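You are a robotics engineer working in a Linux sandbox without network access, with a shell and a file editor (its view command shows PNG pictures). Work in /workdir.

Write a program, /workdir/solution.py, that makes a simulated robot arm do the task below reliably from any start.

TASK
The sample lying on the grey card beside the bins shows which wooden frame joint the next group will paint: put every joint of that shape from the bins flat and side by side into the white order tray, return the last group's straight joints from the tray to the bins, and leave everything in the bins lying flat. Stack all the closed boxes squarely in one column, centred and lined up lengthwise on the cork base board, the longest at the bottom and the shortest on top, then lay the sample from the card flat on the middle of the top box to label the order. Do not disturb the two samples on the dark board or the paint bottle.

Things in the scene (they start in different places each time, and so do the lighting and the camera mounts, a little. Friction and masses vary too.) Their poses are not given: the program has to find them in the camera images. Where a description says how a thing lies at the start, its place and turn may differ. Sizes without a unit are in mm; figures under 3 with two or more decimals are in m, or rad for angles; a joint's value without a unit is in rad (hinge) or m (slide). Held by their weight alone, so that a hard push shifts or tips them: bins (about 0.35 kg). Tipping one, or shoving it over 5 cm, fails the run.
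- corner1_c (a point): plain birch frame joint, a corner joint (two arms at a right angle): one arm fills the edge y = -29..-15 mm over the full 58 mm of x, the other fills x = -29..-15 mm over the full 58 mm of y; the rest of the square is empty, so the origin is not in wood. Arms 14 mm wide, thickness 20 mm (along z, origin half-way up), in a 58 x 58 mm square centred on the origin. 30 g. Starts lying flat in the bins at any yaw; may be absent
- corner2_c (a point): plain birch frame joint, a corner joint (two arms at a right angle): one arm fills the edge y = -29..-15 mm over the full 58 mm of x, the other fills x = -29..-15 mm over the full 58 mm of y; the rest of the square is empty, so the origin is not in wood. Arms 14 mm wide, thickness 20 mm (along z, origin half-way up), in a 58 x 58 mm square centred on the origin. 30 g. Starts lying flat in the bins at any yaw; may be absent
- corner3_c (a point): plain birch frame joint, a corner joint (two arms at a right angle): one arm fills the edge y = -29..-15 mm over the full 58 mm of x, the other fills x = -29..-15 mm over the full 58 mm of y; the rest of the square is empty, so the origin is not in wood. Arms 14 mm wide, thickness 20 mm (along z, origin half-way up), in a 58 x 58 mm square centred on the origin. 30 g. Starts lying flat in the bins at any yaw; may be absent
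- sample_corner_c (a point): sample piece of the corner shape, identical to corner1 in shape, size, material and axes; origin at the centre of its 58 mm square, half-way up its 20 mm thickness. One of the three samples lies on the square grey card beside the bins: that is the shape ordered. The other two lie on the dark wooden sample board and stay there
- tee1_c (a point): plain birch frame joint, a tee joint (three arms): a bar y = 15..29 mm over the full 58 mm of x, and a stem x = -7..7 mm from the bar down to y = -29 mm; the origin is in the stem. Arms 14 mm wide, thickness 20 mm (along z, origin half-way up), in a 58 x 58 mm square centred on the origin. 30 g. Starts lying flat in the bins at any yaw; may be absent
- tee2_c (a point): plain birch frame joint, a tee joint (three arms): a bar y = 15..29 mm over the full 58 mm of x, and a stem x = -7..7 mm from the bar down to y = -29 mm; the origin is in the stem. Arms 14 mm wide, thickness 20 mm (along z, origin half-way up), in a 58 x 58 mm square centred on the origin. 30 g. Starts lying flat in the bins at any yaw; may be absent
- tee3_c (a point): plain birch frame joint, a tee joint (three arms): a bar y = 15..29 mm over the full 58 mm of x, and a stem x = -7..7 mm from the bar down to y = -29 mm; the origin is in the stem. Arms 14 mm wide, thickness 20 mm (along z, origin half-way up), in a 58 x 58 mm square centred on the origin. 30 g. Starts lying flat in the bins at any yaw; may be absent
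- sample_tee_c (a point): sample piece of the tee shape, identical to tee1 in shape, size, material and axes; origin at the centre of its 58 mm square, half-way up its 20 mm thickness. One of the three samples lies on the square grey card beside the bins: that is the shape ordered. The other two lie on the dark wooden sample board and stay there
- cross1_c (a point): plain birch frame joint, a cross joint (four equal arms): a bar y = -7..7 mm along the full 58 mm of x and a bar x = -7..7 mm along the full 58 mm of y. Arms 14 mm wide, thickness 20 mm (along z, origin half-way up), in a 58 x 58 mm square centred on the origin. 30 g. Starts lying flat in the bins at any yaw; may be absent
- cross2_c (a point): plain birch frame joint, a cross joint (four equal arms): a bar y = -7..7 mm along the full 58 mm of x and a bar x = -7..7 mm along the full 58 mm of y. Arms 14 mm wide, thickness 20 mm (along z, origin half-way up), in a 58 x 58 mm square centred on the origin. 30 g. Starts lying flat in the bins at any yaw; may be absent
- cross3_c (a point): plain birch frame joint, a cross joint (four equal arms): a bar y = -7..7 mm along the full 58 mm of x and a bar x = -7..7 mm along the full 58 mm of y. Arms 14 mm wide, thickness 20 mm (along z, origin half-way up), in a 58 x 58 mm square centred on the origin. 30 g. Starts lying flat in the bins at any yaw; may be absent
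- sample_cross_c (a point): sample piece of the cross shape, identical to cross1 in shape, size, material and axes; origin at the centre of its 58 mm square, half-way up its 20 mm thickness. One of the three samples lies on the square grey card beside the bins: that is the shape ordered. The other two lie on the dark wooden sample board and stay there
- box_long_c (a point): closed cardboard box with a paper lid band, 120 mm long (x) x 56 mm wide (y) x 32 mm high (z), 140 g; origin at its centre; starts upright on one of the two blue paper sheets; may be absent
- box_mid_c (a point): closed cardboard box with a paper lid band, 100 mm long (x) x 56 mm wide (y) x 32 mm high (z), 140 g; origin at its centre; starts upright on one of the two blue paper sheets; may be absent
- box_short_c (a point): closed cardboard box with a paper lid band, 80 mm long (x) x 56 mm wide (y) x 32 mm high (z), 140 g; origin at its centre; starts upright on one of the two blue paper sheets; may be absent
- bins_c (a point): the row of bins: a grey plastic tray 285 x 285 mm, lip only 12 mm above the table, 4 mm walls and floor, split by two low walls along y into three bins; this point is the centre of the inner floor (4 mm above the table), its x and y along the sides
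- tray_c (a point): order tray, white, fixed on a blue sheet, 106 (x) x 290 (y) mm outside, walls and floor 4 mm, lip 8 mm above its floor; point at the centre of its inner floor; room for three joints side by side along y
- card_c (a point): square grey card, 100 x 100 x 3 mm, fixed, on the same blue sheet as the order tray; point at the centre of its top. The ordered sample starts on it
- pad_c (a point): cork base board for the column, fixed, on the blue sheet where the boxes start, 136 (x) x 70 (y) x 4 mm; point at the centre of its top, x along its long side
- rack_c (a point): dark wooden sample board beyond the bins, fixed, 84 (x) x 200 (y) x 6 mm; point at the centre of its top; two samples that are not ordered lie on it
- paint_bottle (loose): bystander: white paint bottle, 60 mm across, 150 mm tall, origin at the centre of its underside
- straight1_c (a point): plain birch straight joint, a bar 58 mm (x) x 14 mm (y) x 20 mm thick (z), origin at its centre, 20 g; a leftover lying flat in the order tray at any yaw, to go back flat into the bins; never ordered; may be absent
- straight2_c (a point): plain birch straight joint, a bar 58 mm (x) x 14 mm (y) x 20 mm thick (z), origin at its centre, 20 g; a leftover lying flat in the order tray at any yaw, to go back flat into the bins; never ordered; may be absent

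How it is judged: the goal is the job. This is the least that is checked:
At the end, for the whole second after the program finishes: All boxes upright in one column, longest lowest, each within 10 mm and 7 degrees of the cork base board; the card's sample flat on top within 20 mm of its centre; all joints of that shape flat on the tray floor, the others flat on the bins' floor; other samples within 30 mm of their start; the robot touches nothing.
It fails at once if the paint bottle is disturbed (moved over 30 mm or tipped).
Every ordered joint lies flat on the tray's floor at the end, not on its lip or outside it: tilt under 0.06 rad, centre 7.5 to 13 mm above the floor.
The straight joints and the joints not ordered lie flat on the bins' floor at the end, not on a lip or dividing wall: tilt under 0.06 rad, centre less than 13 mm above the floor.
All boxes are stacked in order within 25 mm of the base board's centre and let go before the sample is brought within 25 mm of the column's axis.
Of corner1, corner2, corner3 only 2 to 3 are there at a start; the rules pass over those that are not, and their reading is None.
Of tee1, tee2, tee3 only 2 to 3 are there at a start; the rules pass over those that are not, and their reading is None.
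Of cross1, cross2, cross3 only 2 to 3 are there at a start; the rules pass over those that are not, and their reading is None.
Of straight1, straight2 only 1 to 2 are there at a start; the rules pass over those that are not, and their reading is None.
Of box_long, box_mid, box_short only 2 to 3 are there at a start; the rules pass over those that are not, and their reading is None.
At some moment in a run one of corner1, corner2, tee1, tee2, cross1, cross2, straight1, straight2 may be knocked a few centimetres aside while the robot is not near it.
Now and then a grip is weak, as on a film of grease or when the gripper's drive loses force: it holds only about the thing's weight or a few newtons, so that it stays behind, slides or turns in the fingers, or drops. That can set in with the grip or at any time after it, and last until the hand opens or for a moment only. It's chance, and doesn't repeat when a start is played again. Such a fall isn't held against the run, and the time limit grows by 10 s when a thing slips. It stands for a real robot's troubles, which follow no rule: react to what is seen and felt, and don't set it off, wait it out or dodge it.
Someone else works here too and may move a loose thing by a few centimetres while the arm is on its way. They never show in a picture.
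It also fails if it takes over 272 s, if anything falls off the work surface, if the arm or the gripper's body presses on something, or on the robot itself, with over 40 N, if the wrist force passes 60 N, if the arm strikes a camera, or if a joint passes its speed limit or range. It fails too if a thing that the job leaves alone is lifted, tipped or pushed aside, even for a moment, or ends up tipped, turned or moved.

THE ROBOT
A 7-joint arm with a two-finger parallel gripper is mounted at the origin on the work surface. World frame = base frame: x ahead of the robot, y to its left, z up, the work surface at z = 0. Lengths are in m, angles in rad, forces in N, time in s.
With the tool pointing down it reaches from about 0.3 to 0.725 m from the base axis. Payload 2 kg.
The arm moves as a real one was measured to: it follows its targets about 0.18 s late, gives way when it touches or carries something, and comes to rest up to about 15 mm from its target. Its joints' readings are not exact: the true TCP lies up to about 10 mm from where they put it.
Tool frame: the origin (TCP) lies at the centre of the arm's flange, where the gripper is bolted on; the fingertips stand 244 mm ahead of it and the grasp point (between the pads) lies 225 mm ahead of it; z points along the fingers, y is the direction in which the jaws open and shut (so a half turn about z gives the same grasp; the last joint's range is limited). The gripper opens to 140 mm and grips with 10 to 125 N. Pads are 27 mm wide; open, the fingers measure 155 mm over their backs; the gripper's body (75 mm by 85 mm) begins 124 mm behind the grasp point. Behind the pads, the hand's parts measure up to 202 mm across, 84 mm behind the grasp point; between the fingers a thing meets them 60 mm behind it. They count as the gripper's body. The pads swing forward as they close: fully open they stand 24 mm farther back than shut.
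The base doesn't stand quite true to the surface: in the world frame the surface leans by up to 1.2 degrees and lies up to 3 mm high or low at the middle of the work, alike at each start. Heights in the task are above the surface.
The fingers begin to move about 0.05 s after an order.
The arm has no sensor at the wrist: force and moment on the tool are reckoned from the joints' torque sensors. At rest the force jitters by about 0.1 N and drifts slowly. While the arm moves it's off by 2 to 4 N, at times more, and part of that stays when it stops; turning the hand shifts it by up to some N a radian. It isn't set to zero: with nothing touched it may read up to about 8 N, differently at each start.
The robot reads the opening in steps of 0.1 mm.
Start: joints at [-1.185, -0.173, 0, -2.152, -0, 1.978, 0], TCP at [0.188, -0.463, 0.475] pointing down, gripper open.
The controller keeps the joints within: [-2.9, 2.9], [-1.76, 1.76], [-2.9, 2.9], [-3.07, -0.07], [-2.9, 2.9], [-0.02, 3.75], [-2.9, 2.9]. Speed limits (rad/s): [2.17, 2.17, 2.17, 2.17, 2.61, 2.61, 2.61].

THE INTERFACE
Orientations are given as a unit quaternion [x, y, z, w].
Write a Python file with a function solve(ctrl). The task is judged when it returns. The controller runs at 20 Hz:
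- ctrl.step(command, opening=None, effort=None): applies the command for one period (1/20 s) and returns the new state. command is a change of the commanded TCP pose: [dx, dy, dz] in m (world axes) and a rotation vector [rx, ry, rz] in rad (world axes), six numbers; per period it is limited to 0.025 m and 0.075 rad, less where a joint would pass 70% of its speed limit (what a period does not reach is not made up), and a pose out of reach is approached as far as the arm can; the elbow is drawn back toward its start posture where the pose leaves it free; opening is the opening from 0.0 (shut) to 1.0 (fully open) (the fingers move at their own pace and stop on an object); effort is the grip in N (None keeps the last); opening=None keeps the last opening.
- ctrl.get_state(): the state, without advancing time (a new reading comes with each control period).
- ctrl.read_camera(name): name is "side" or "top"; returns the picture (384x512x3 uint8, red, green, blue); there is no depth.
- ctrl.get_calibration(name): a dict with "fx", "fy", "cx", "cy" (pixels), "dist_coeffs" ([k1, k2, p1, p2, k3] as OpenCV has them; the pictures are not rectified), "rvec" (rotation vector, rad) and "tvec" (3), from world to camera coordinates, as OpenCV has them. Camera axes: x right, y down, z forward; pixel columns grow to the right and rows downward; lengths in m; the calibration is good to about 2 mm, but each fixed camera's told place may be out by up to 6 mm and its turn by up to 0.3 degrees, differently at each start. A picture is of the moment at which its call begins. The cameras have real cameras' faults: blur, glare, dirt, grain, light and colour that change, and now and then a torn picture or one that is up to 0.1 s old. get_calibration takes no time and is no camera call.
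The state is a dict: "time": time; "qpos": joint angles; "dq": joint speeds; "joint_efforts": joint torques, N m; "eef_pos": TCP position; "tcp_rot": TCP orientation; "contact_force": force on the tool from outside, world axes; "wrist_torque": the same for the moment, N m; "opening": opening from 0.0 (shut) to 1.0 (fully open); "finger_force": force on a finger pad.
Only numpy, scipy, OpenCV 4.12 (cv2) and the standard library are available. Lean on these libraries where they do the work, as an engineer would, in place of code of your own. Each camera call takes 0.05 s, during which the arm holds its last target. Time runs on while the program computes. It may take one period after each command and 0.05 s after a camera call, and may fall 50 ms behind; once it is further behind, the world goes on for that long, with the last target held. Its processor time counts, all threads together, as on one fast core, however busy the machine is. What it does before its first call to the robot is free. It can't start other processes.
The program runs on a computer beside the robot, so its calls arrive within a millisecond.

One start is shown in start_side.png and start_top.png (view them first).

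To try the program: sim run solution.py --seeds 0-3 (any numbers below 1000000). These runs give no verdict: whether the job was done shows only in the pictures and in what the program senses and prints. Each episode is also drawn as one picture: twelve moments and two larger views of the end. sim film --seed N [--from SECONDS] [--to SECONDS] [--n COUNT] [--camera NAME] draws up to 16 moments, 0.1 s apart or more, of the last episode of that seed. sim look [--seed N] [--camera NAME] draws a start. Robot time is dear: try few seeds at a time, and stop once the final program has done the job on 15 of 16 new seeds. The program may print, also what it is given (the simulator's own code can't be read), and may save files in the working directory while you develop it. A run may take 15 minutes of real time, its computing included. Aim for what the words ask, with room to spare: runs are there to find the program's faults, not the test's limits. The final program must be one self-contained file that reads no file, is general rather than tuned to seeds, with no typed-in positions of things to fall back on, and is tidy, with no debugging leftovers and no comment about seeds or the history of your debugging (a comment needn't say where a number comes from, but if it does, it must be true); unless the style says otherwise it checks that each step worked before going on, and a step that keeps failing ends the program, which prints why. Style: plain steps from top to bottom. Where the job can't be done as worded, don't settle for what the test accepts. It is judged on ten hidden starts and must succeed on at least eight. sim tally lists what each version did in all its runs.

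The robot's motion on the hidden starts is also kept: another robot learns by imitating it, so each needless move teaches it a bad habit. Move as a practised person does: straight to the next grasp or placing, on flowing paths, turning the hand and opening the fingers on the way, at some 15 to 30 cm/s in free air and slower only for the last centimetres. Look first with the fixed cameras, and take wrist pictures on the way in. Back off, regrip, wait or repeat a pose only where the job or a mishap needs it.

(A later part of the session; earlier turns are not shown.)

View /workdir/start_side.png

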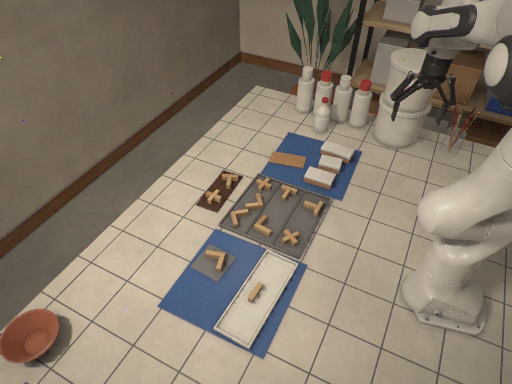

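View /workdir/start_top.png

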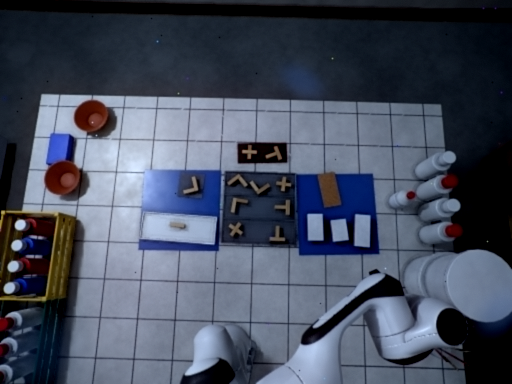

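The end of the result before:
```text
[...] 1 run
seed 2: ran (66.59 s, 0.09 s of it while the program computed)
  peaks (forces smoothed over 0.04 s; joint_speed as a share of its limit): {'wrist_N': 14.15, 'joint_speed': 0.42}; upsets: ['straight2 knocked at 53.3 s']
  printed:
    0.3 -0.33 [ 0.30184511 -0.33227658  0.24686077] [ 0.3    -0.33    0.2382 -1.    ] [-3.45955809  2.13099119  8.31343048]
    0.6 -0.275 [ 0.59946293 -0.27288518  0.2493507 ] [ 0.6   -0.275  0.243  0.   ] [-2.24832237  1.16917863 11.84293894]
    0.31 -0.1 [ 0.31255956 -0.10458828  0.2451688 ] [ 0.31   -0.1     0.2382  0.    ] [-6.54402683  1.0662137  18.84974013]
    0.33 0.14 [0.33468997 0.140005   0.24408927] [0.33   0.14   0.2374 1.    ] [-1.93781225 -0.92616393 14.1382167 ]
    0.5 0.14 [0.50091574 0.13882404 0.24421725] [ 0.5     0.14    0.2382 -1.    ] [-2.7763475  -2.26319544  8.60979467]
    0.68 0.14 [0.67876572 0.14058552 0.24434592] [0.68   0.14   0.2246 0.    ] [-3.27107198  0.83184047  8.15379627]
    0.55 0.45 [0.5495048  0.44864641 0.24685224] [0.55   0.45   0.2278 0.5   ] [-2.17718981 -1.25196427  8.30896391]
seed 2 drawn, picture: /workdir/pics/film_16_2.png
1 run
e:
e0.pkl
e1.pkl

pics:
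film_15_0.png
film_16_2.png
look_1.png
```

```bash
cd /workdir; cat > plot.py <<'E'
import numpy as np,cv2
def plot(series,fn,W=1800,H=220):
    out=[]
    for name,t,ys in series:
        im=np.full((H,W,3),255,np.uint8); ys=np.array(ys).reshape(len(t),-1); lo,hi=ys.min(),ys.max()+1e-9
        for s in np.arange(np.ceil(t[0]),t[-1],1 if t[-1]-t[0]<40 else 5):
            x=int((s-t[0])/(t[-1]-t[0])*W); cv2.line(im,(x,0),(x,H),(225,225,225)); cv2.putText(im,'%g'%s,(x,H-3),0,.35,(0,0,0))
        if lo<0<hi: y=int(H-10-(0-lo)/(hi-lo)*(H-20)); cv2.line(im,(0,y),(W,y),(180,180,180))
        for j in range(ys.shape[1]):
            p=np.c_[(t-t[0])/(t[-1]-t[0])*W,H-10-(ys[:,j]-lo)/(hi-lo)*(H-20)].astype(np.int32)
            cv2.polylines(im,[p],False,[(0,0,255),(0,160,0),(255,0,0),(0,0,0),(200,0,200),(0,160,200),(160,160,0)][j],1,cv2.LINE_AA)
        cv2.putText(im,'%s [%.4g, %.4g]'%(name,lo,hi),(5,14),0,.5,(0,0,0)); im[-1]=0; out.append(im)
    cv2.imwrite(fn,np.vstack(out))
E
cat > a1.py <<'E'
import pickle,numpy as np,cv2
from plot import plot
from scipy.spatial.transform import Rotation as R
np.set_printoptions(precision=4,suppress=True,linewidth=160)
cal,log,shots,touch=pickle.load(open('e/e0.pkl','rb'))
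t=np.array([s['time'] for c,s in log]); C=np.array([c for c,s in log]); P=np.array([s['eef_pos'] for c,s in log])
Rm=R.from_quat([s['tcp_rot'] for c,s in log]).as_matrix()
yaw=np.arctan2(Rm[:,1,0],Rm[:,0,0]); G=P+0.244*Rm[:,:,2]+[0,0,.244]
Cd=np.stack([np.interp(t-0.15,t,C[:,i]) for i in range(4)],1)
m=t<32
plot([('pos',t[m],P[m]),('err delayed',t[m],(P-Cd[:,:3])[m]),('tip err',t[m],(G-Cd[:,:3])[m]),('tilt',t[m],Rm[m,:2,2]),('yawerr',t[m],(yaw-Cd[:,3])[m]),('F',t[m],np.array([s['contact_force'] for c,s in log])[m]),('open',t[m],np.array([s['opening'] for c,s in log])[m])],'pl.png')
for i in range(touch[1]-25,touch[1]+8): print(t[i].round(2),C[i],P[i],G[i],log[i][1]['contact_force'],log[i][1]['finger_force'])
rows=[]
for s,ims in shots[1:]:
    r=[]
    for n in cal:
        c=cal[n];K=np.array([[c['fx'],0,c['cx']],[0,c['fy'],c['cy']],[0,0,1]])
        p=s['eef_pos']+R.from_quat(s['tcp_rot']).apply([0,0,.2]); tip=s['eef_pos']+R.from_quat(s['tcp_rot']).apply([0,0,.244])
        uv=cv2.projectPoints(np.array([p,tip]),c['rvec'],c['tvec'],K,c['dist_coeffs'])[0].reshape(-1,2)
        u0=np.round(uv[0]); im=cv2.resize(cv2.getRectSubPix(ims[n][0],(81,81),tuple(u0)),None,fx=4,fy=4,interpolation=cv2.INTER_CUBIC)
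        cv2.circle(im,tuple(np.round((uv[1]-u0+40.5)*4).astype(int)),2,(255,0,0),-1); r.append(im)
    rows.append(np.hstack(r))
while len(rows)%3: rows.append(rows[0]*0)
cv2.imwrite('g.png',np.vstack([np.hstack(rows[i:i+3]) for i in range(0,len(rows),3)])[...,::-1])
E
python3 a1.py
```

View /workdir/pl.png

View /workdir/g.png

View /workdir/pics/film_15_0.png

```text
11.6 [ 0.6    -0.275   0.2622  0.    ] [ 0.5984 -0.2724  0.2683] [ 0.5954 -0.2748  0.2684] [-4.2261  1.0961 -3.4795] 0.0
11.65 [ 0.6    -0.275   0.2614  0.    ] [ 0.5985 -0.2725  0.2674] [ 0.5954 -0.2749  0.2675] [-3.9726  0.84   -3.4972] 0.0
11.7 [ 0.6    -0.275   0.2606  0.    ] [ 0.5985 -0.2725  0.2666] [ 0.5955 -0.2749  0.2666] [-3.2523  0.6403 -4.2585] 0.0
11.75 [ 0.6    -0.275   0.2598  0.    ] [ 0.5986 -0.2725  0.2658] [ 0.5955 -0.2749  0.2658] [-3.2692 -0.0691 -4.2687] 0.0
11.8 [ 0.6   -0.275  0.259  0.   ] [ 0.5987 -0.2725  0.2649] [ 0.5956 -0.2749  0.265 ] [-2.3929  0.9764 -4.5777] 0.0
11.85 [ 0.6    -0.275   0.2582  0.    ] [ 0.5987 -0.2726  0.2642] [ 0.5956 -0.2749  0.2642] [-3.113   0.1573 -4.9881] 0.0
11.9 [ 0.6    -0.275   0.2574  0.    ] [ 0.5987 -0.2726  0.2634] [ 0.5957 -0.2749  0.2634] [-1.9056  0.3516 -4.821 ] 0.0
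11.95 [ 0.6    -0.275   0.2566  0.    ] [ 0.5988 -0.2726  0.2626] [ 0.5957 -0.2749  0.2626] [-1.8841  0.7852 -4.6348] 0.0
12.0 [ 0.6    -0.275   0.2558  0.    ] [ 0.5988 -0.2726  0.2619] [ 0.5958 -0.2749  0.2619] [-3.0704  0.1362 -5.0457] 0.0
12.05 [ 0.6   -0.275  0.255  0.   ] [ 0.5989 -0.2726  0.2611] [ 0.5958 -0.2749  0.2611] [-3.9042  0.1657 -5.1483] 0.0
12.1 [ 0.6    -0.275   0.2542  0.    ] [ 0.5989 -0.2727  0.2603] [ 0.5959 -0.275   0.2604] [-3.7027  0.3103 -4.1921] 0.0
12.15 [ 0.6    -0.275   0.2534  0.    ] [ 0.599  -0.2727  0.2595] [ 0.5959 -0.275   0.2596] [-2.6854  0.3963 -4.4956] 0.0
12.2 [ 0.6    -0.275   0.2526  0.    ] [ 0.599  -0.2727  0.2588] [ 0.596  -0.275   0.2588] [-3.7373  1.1274 -4.6076] 0.0
12.25 [ 0.6    -0.275   0.2518  0.    ] [ 0.5991 -0.2727  0.258 ] [ 0.596 -0.275  0.258] [-4.4845  1.6155 -3.9353] 0.0
12.3 [ 0.6   -0.275  0.251  0.   ] [ 0.5991 -0.2727  0.2572] [ 0.596  -0.275   0.2572] [-4.8965  1.7381 -4.4218] 0.0
12.35 [ 0.6    -0.275   0.2502  0.    ] [ 0.5991 -0.2727  0.2564] [ 0.5961 -0.275   0.2564] [-4.8539  1.884  -3.0354] 0.0
12.4 [ 0.6    -0.275   0.2494  0.    ] [ 0.5992 -0.2727  0.2556] [ 0.5961 -0.275   0.2556] [-5.1556  0.872  -4.049 ] 0.0
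12.45 [ 0.6    -0.275   0.2486  0.    ] [ 0.5992 -0.2728  0.2548] [ 0.5962 -0.275   0.2548] [-4.0435  1.0307 -4.5836] 0.0
12.5 [ 0.6    -0.275   0.2478  0.    ] [ 0.5993 -0.2728  0.254 ] [ 0.5962 -0.275   0.254 ] [-1.9911  0.9138 -3.7594] 0.0
12.55 [ 0.6   -0.275  0.247  0.   ] [ 0.5993 -0.2728  0.2532] [ 0.5962 -0.275   0.2532] [-2.8599  1.022  -3.747 ] 0.0
12.6 [ 0.6    -0.275   0.2462  0.    ] [ 0.5993 -0.2728  0.2524] [ 0.5963 -0.275   0.2525] [-2.699   1.3516 -4.011 ] 0.0
12.65 [ 0.6    -0.275   0.2454  0.    ] [ 0.5994 -0.2728  0.2516] [ 0.5963 -0.275   0.2516] [-3.2306  1.1509 -4.2729] 0.0
12.7 [ 0.6    -0.275   0.2446  0.    ] [ 0.5994 -0.2728  0.2508] [ 0.5963 -0.275   0.2508] [-3.406   1.1346 -4.2949] 0.0
12.75 [ 0.6    -0.275   0.2438  0.    ] [ 0.5994 -0.2729  0.25  ] [ 0.5964 -0.275   0.2501] [-3.7901  1.63   -3.4394] 0.0
12.8 [ 0.6   -0.275  0.243  0.   ] [ 0.5995 -0.2729  0.2494] [ 0.5964 -0.2751  0.2494] [-4.768   2.9077  5.6507] 6.1028939714015
12.85 [ 0.6   -0.275  0.243  0.   ] [ 0.5995 -0.2729  0.2494] [ 0.5967 -0.2752  0.2495] [-3.9123  1.1533 -0.1433] 2.206067887036909
12.9 [ 0.6   -0.275  0.243  0.   ] [ 0.5995 -0.2729  0.2494] [ 0.5966 -0.2752  0.2495] [-4.0253  0.9154  0.0449] 2.0644810198768226
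12.95 [ 0.6   -0.275  0.243  0.   ] [ 0.5995 -0.273   0.2494] [ 0.5966 -0.2752  0.2494] [-4.1243  0.6453 -0.1284] 1.9441017645158531
13.0 [ 0.6   -0.275  0.243  0.   ] [ 0.5995 -0.273   0.2494] [ 0.5966 -0.2752  0.2494] [-3.8923  0.8569 -0.0885] 1.8407814659100614
13.25 [ 0.6    -0.275   0.2452  0.    ] [ 0.5995 -0.273   0.2494] [ 0.5966 -0.2752  0.2494] [-4.2137  0.7187  0.8477] 2.3142568641628714
13.3 [ 0.6   -0.275  0.251  0.   ] [ 0.5995 -0.2729  0.2494] [ 0.5966 -0.2752  0.2494] [-4.3177  0.4427  0.5211] 2.262288392425944
13.35 [ 0.6    -0.275   0.2596  0.    ] [ 0.5995 -0.2729  0.2495] [ 0.5966 -0.2752  0.2495] [-4.1708  0.5458 -1.588 ] 1.0101668988525603
13.4 [ 0.6    -0.275   0.2701  0.    ] [ 0.5996 -0.2729  0.2497] [ 0.5968 -0.2752  0.2497] [-4.339   0.4765 -4.2098] 0.0
```

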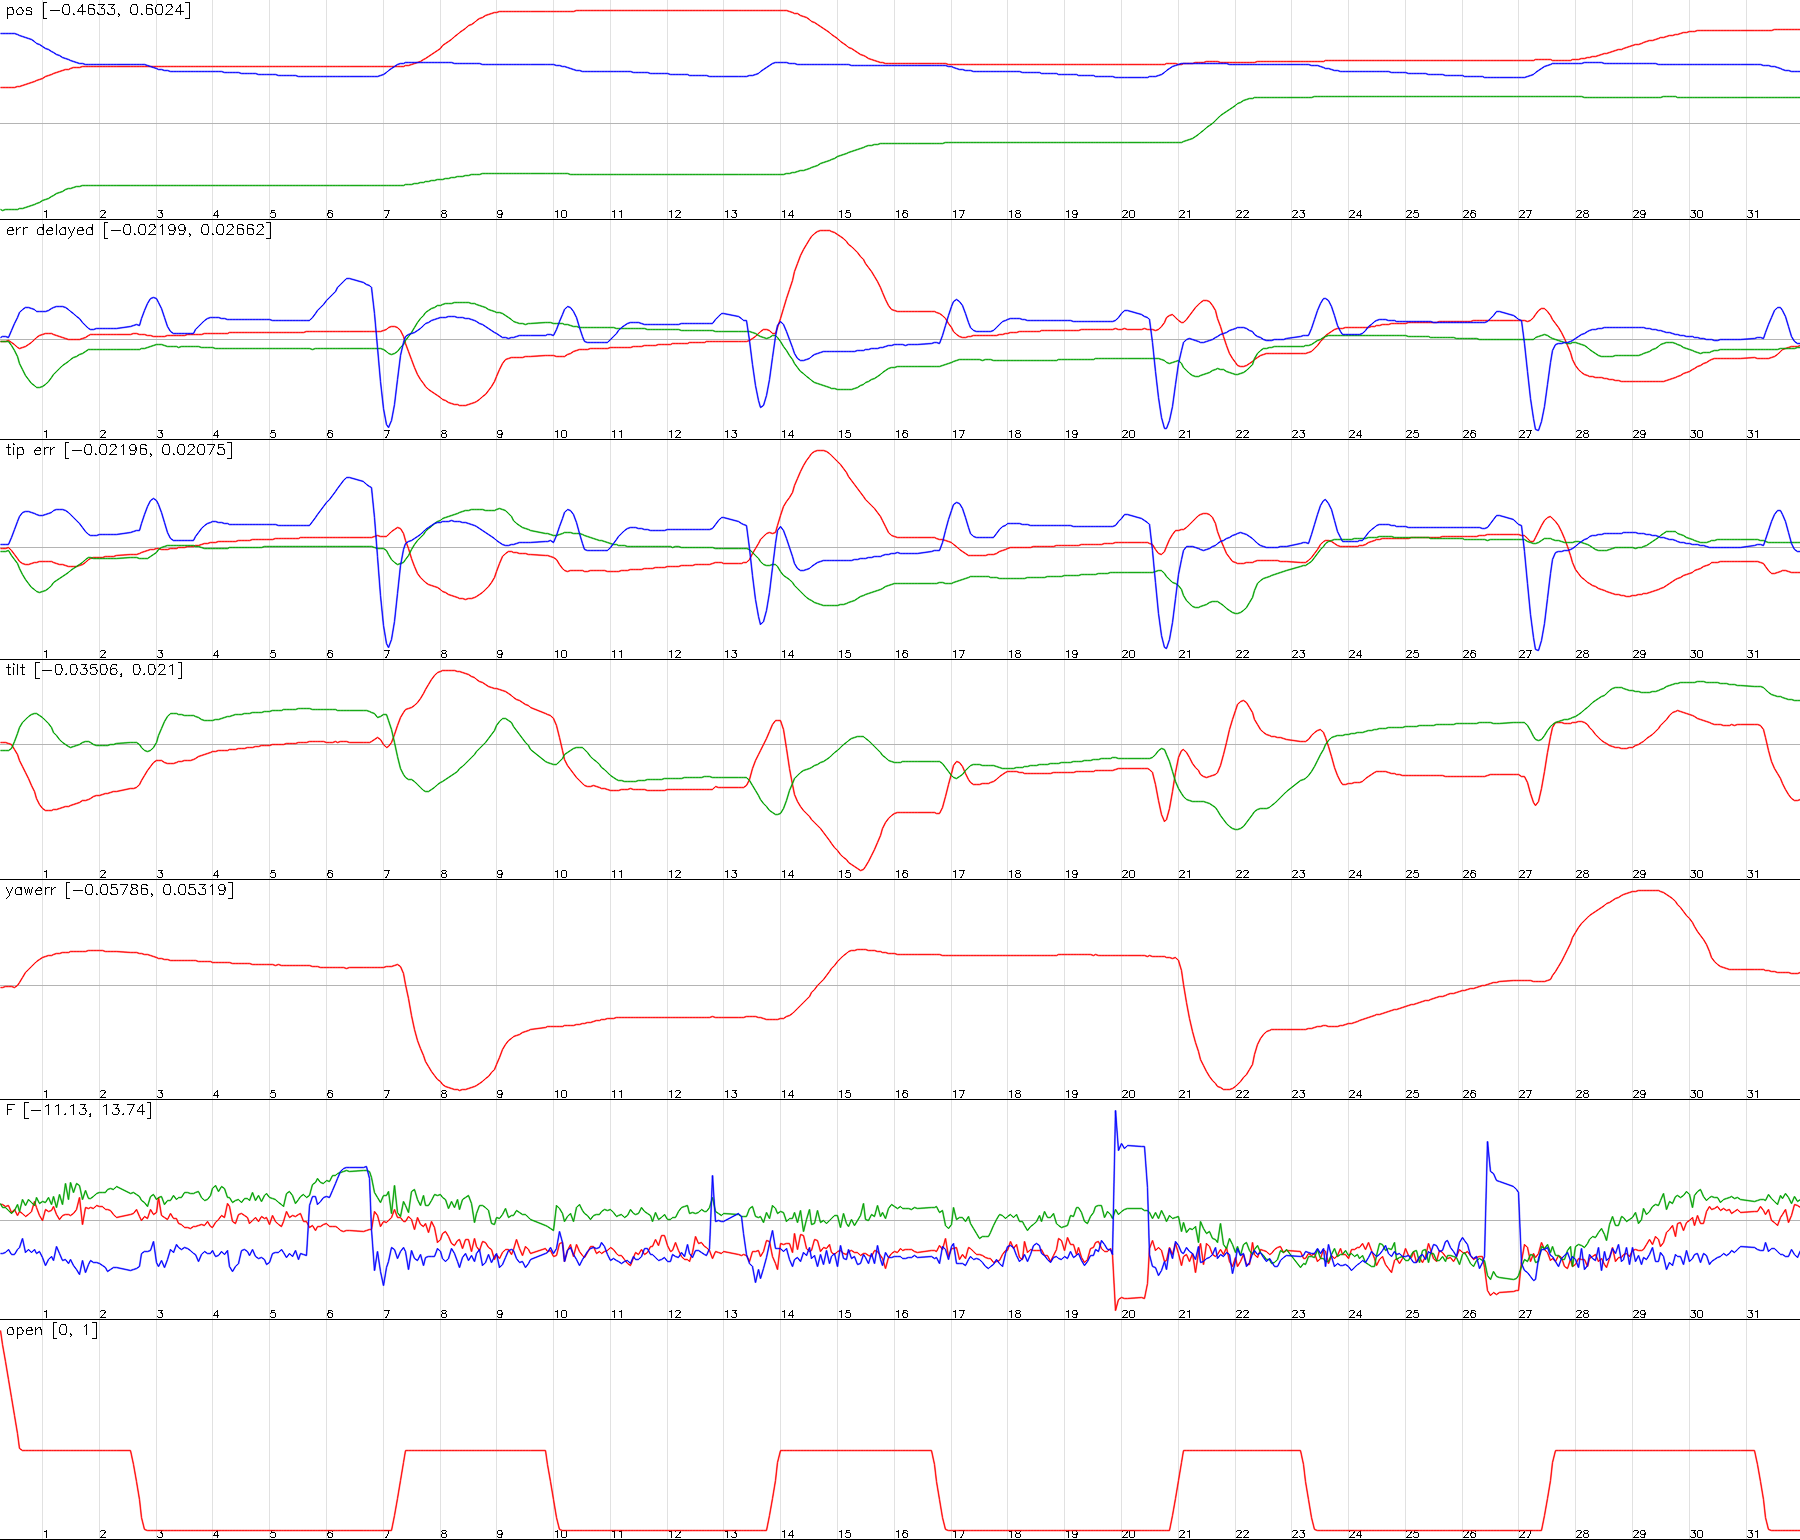

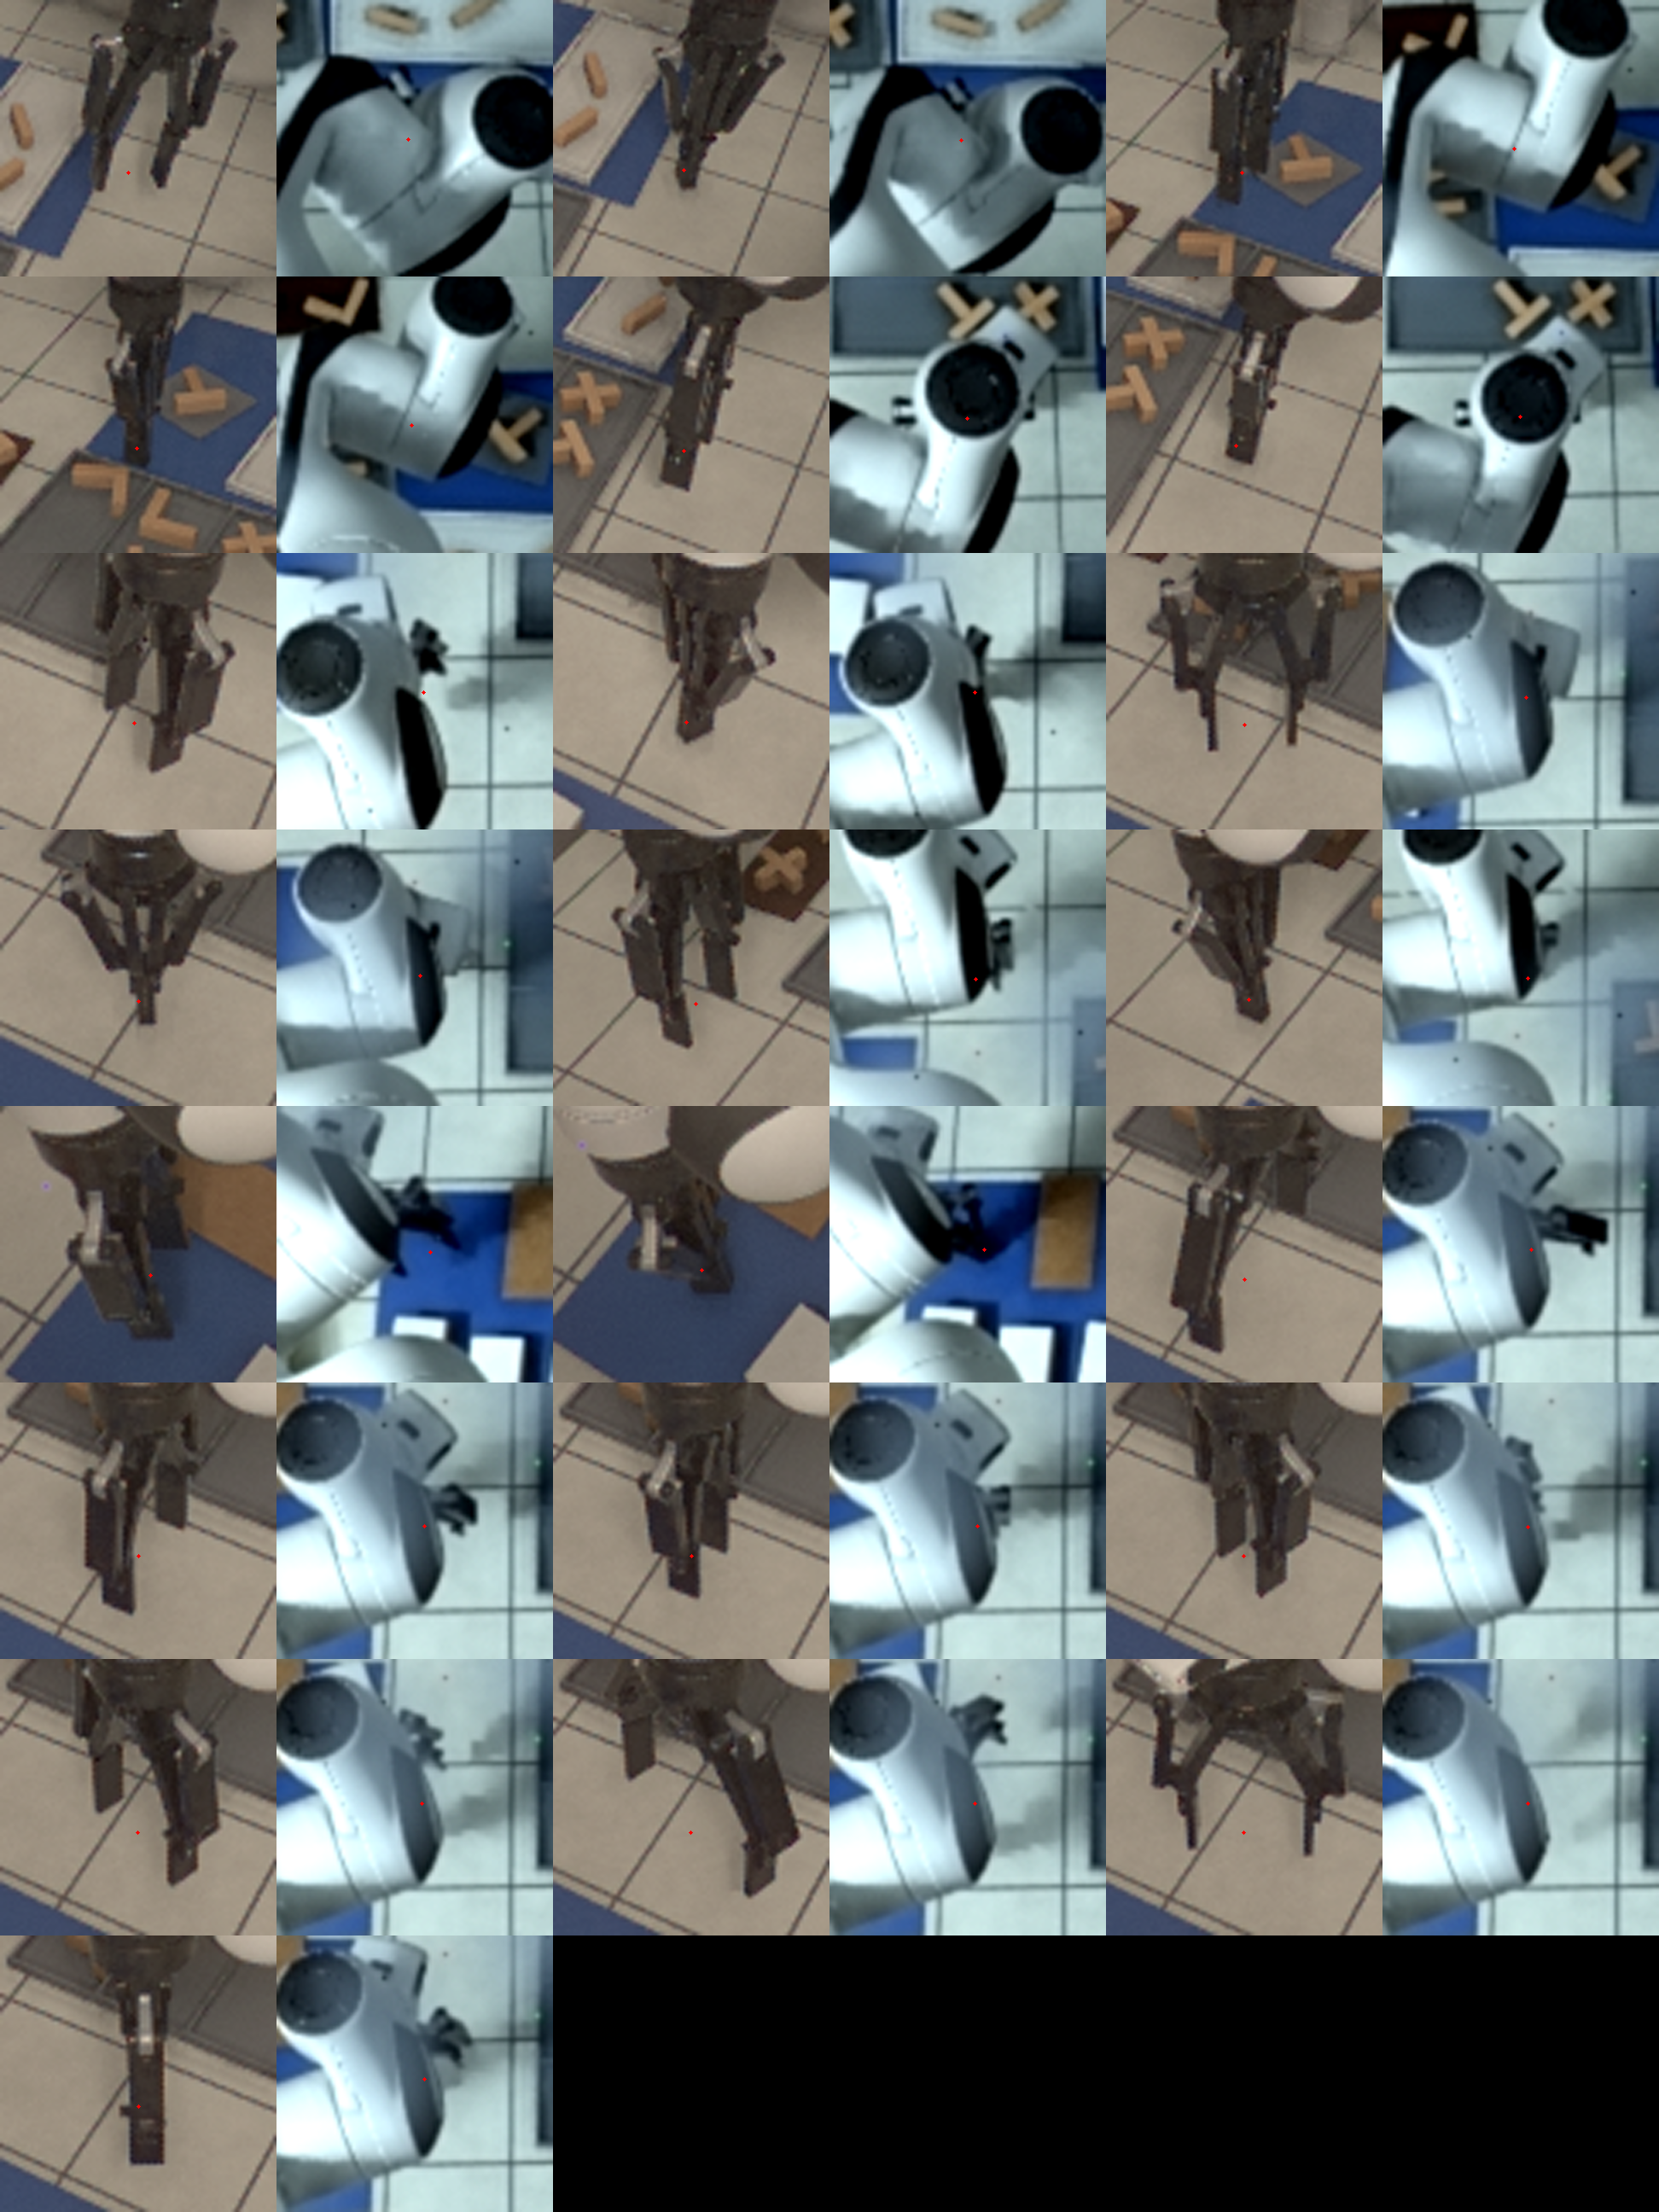

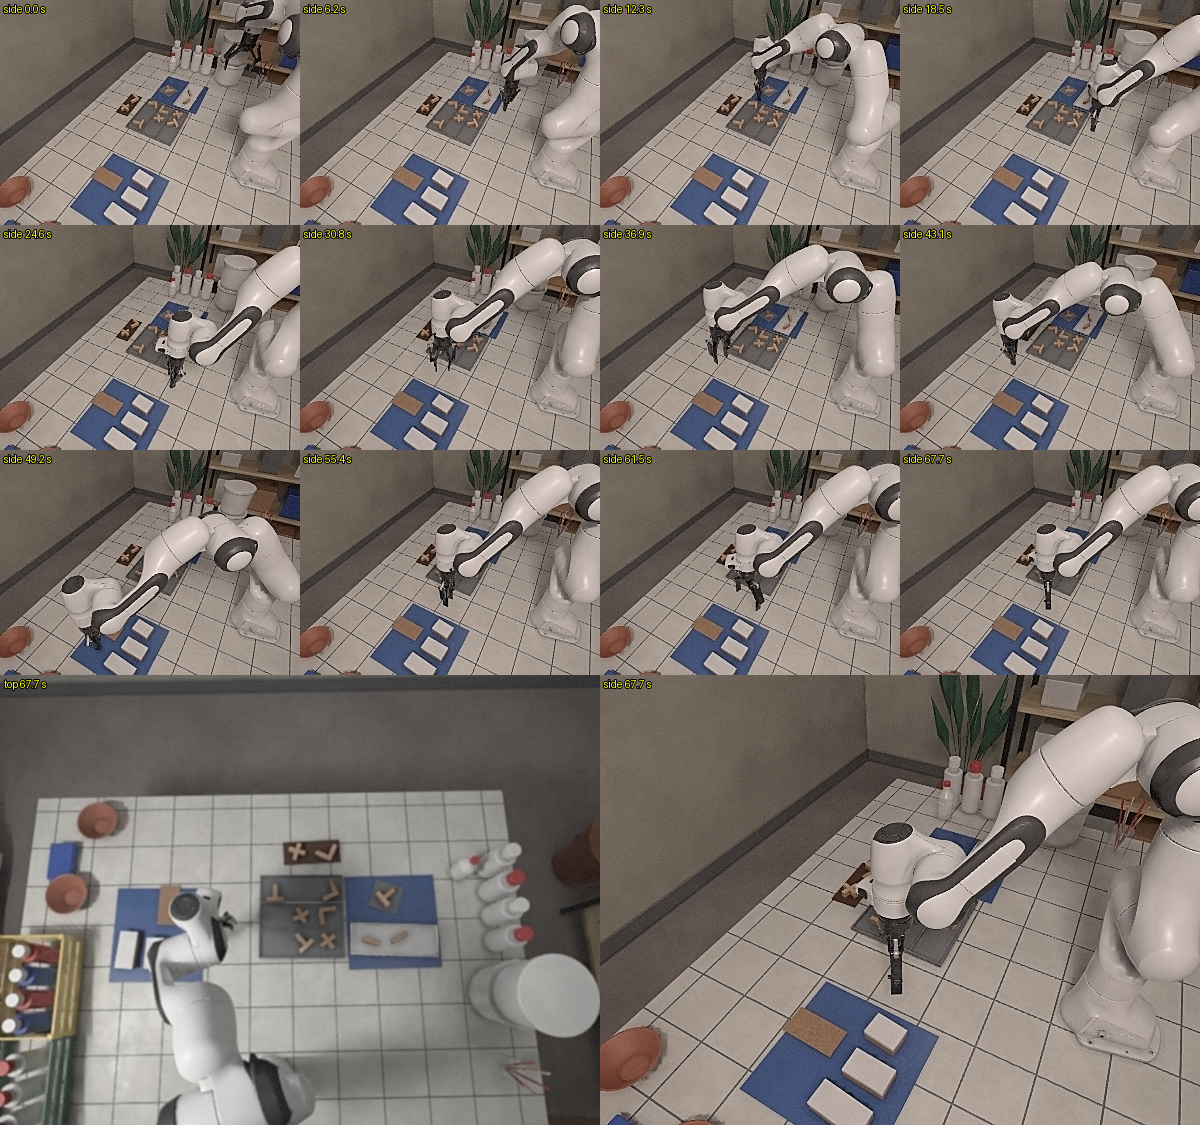

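```bash
cd /workdir; cat > tiles.py <<'E'
"""Development only: camera pose from the tile grid (ground truth for evaluation)."""
import pickle,numpy as np,cv2
from scipy.spatial.transform import Rotation as R
from scipy.optimize import least_squares
from scipy.ndimage import map_coordinates
np.set_printoptions(precision=4,suppress=True,linewidth=160)
def proj(c,P,p=None):
    K=np.array([[c['fx'],0,c['cx']],[0,c['fy'],c['cy']],[0,0,1]])
    p=np.r_[c['rvec'],c['tvec']] if p is None else p
    return cv2.projectPoints(np.ascontiguousarray(P,float),p[:3],p[3:],K,c['dist_coeffs'])[0].reshape(-1,2)
G=dict(s=0.1390,x0=0.357,y0=0.075)
def measure(im,c,p,rng):
    g=cv2.GaussianBlur(im.astype(np.float32).mean(2),(0,0),0.6)
    P=[];N=[];s=G['s']
    for i in range(-2,5):
        for y in np.arange(-0.62,0.62,0.008):
            if abs(((y-G['y0'])/s+.5)%1-.5)>0.12: P.append([G['x0']+i*s,y,0]);N.append([1,0,0])
    for j in range(-5,5):
        for x in np.arange(0.1,0.95,0.008):
            if abs(((x-G['x0'])/s+.5)%1-.5)>0.12: P.append([x,G['y0']+j*s,0]);N.append([0,1,0])
    P=np.array(P);N=np.array(N,float);T=N[:,[1,0,2]]
    u=proj(c,P,p);t=proj(c,P+T*.001,p)-u;t/=np.linalg.norm(t,axis=1)[:,None];n=np.c_[-t[:,1],t[:,0]]
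    d=np.arange(-rng-3,rng+3.01,0.125);q=u[:,None]+n[:,None]*d[None,:,None]
    v=map_coordinates(g,[q[...,1],q[...,0]],order=3,mode='constant')
    k=24;j=v[:,k:-k].argmin(1)+k;r=np.arange(len(v))
    l,m,h=v[r,j-k],v[r,j],v[r,j+k]
    ok=(np.minimum(l,h)>1.08*m)&(abs(l-h)<0.25*((l+h)/2-m))&(np.minimum(l,h)>0.6*np.median(g[150:330,120:400]))&(j>k)&(j<len(d)-k-1)
    return P[ok],n[ok],q[r,j][ok]
def register(im,c,ret=False):
    p0=np.r_[c['rvec'],c['tvec']];p=p0.copy()
    for rng in(5,3,1.5):
        P,n,q=measure(im,c,p,rng)
        f=lambda p:((proj(c,P,p)-q)*n).sum(1)
        p=least_squares(f,p,loss='cauchy',f_scale=0.3).x
    e=f(p)
    if ret: return p,len(e),np.median(abs(e))
    return dict(c,rvec=p[:3],tvec=p[3:])
if __name__=='__main__':
  for n in('side','top'):
    A=[]
    for k in range(12):
        cal,ims,s=pickle.load(open(f'd/p{k}.pkl','rb'));c=cal[n]
        p,m,e=register(np.median(ims[n],0),c,True)
        R0=R.from_rotvec(c['rvec']);R1=R.from_rotvec(p[:3])
        Rw=R0.inv()*R1; C0=-R0.inv().apply(c['tvec']);C1=-R1.inv().apply(p[3:])
        mid=R0.inv().apply(R1.apply([.5,0,0])+p[3:]-c['tvec'])
        A.append(np.r_[np.degrees(Rw.as_rotvec()),(mid-[.5,0,0])*1e3]);print(n,k,m,e.round(3),A[-1])
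    print('mean',np.mean(A,0),'sd',np.std(A,0))
E
python3 tiles.py
```

```text
side 0 869 0.002 [-0.0992  0.5816  0.0048 -0.5315 -0.1574 -2.0564]
side 1 855 0.001 [-0.286   0.4427 -0.076   0.8711 -2.5058  0.4264]
side 2 917 0.001 [-0.1274  0.0336  0.1432 10.8994  4.9997  1.7371]
side 3 816 0.004 [-0.5506  0.2557 -0.086   1.7818 -0.5042  6.6853]
side 4 775 0.002 [-0.0777  0.4487  0.1418  2.2882 -0.3047 -1.5735]
side 5 881 0.004 [-0.0929  0.2493  0.0905  2.4125  0.029   3.1459]
side 6 750 0.003 [-0.2914  0.1005 -0.1014  2.643   2.5609  6.5636]
side 7 869 0.002 [-0.2596  0.299   0.2098  3.2381  2.5411  4.4023]
side 8 786 0.003 [-0.3923  0.4033 -0.0596 -0.8025 -7.0634  5.327 ]
side 9 824 0.002 [ 0.0233  0.4718  0.2605  3.6707  5.2935 -5.2658]
side 10 816 0.002 [-0.0168  0.461   0.0489  0.8881  6.4272  1.1647]
side 11 786 0.005 [-0.1548  0.3259  0.18    7.1867 -0.6115  6.0601]
mean [-0.1938  0.3394  0.063   2.8788  0.892   2.2181] sd [0.1597 0.1542 0.1207 3.1444 3.5906 3.6754]
top 0 851 0.124 [-0.1734  0.3523 -0.1904  7.3134 -4.9045  8.7905]
top 1 920 0.125 [ 0.0843  0.3612  0.0504 -1.9228  3.9086  4.8778]
top 2 943 0.123 [-0.2027  0.1833 -0.0217  9.3784 -4.9997 11.4479]
top 3 882 0.125 [ -0.469    0.3304  -0.0055   3.0355 -10.3644   9.8475]
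top 4 819 0.125 [-0.2405  0.4066 -0.2909 -1.1572 -6.7875  2.7329]
top 5 966 0.124 [-0.2265  0.2911 -0.2483  2.1064 -6.0215  4.5   ]
top 6 846 0.123 [-0.4789  0.2657  0.1818  0.7687 -8.8572  8.3846]
top 7 959 0.122 [-0.3329  0.1078  0.1557  1.4024 -7.8841  6.9583]
top 8 773 0.123 [-0.266   0.2926 -0.1554  3.543  -8.7581  9.155 ]
top 9 566 0.126 [-0.2425  0.3061 -0.1439  9.7581 -4.1023  7.8446]
top 10 891 0.124 [-0.0131  0.3908 -0.2002  2.99   -6.2454  6.2859]
top 11 310 0.124 [-0.2524  0.6291  0.1401 -4.5698 -6.65    7.4728]
mean [-0.2345  0.3264 -0.0607  2.7205 -5.9722  7.3582] sd [0.1531 0.1221 0.159  4.1979 3.4574 2.3546]
```

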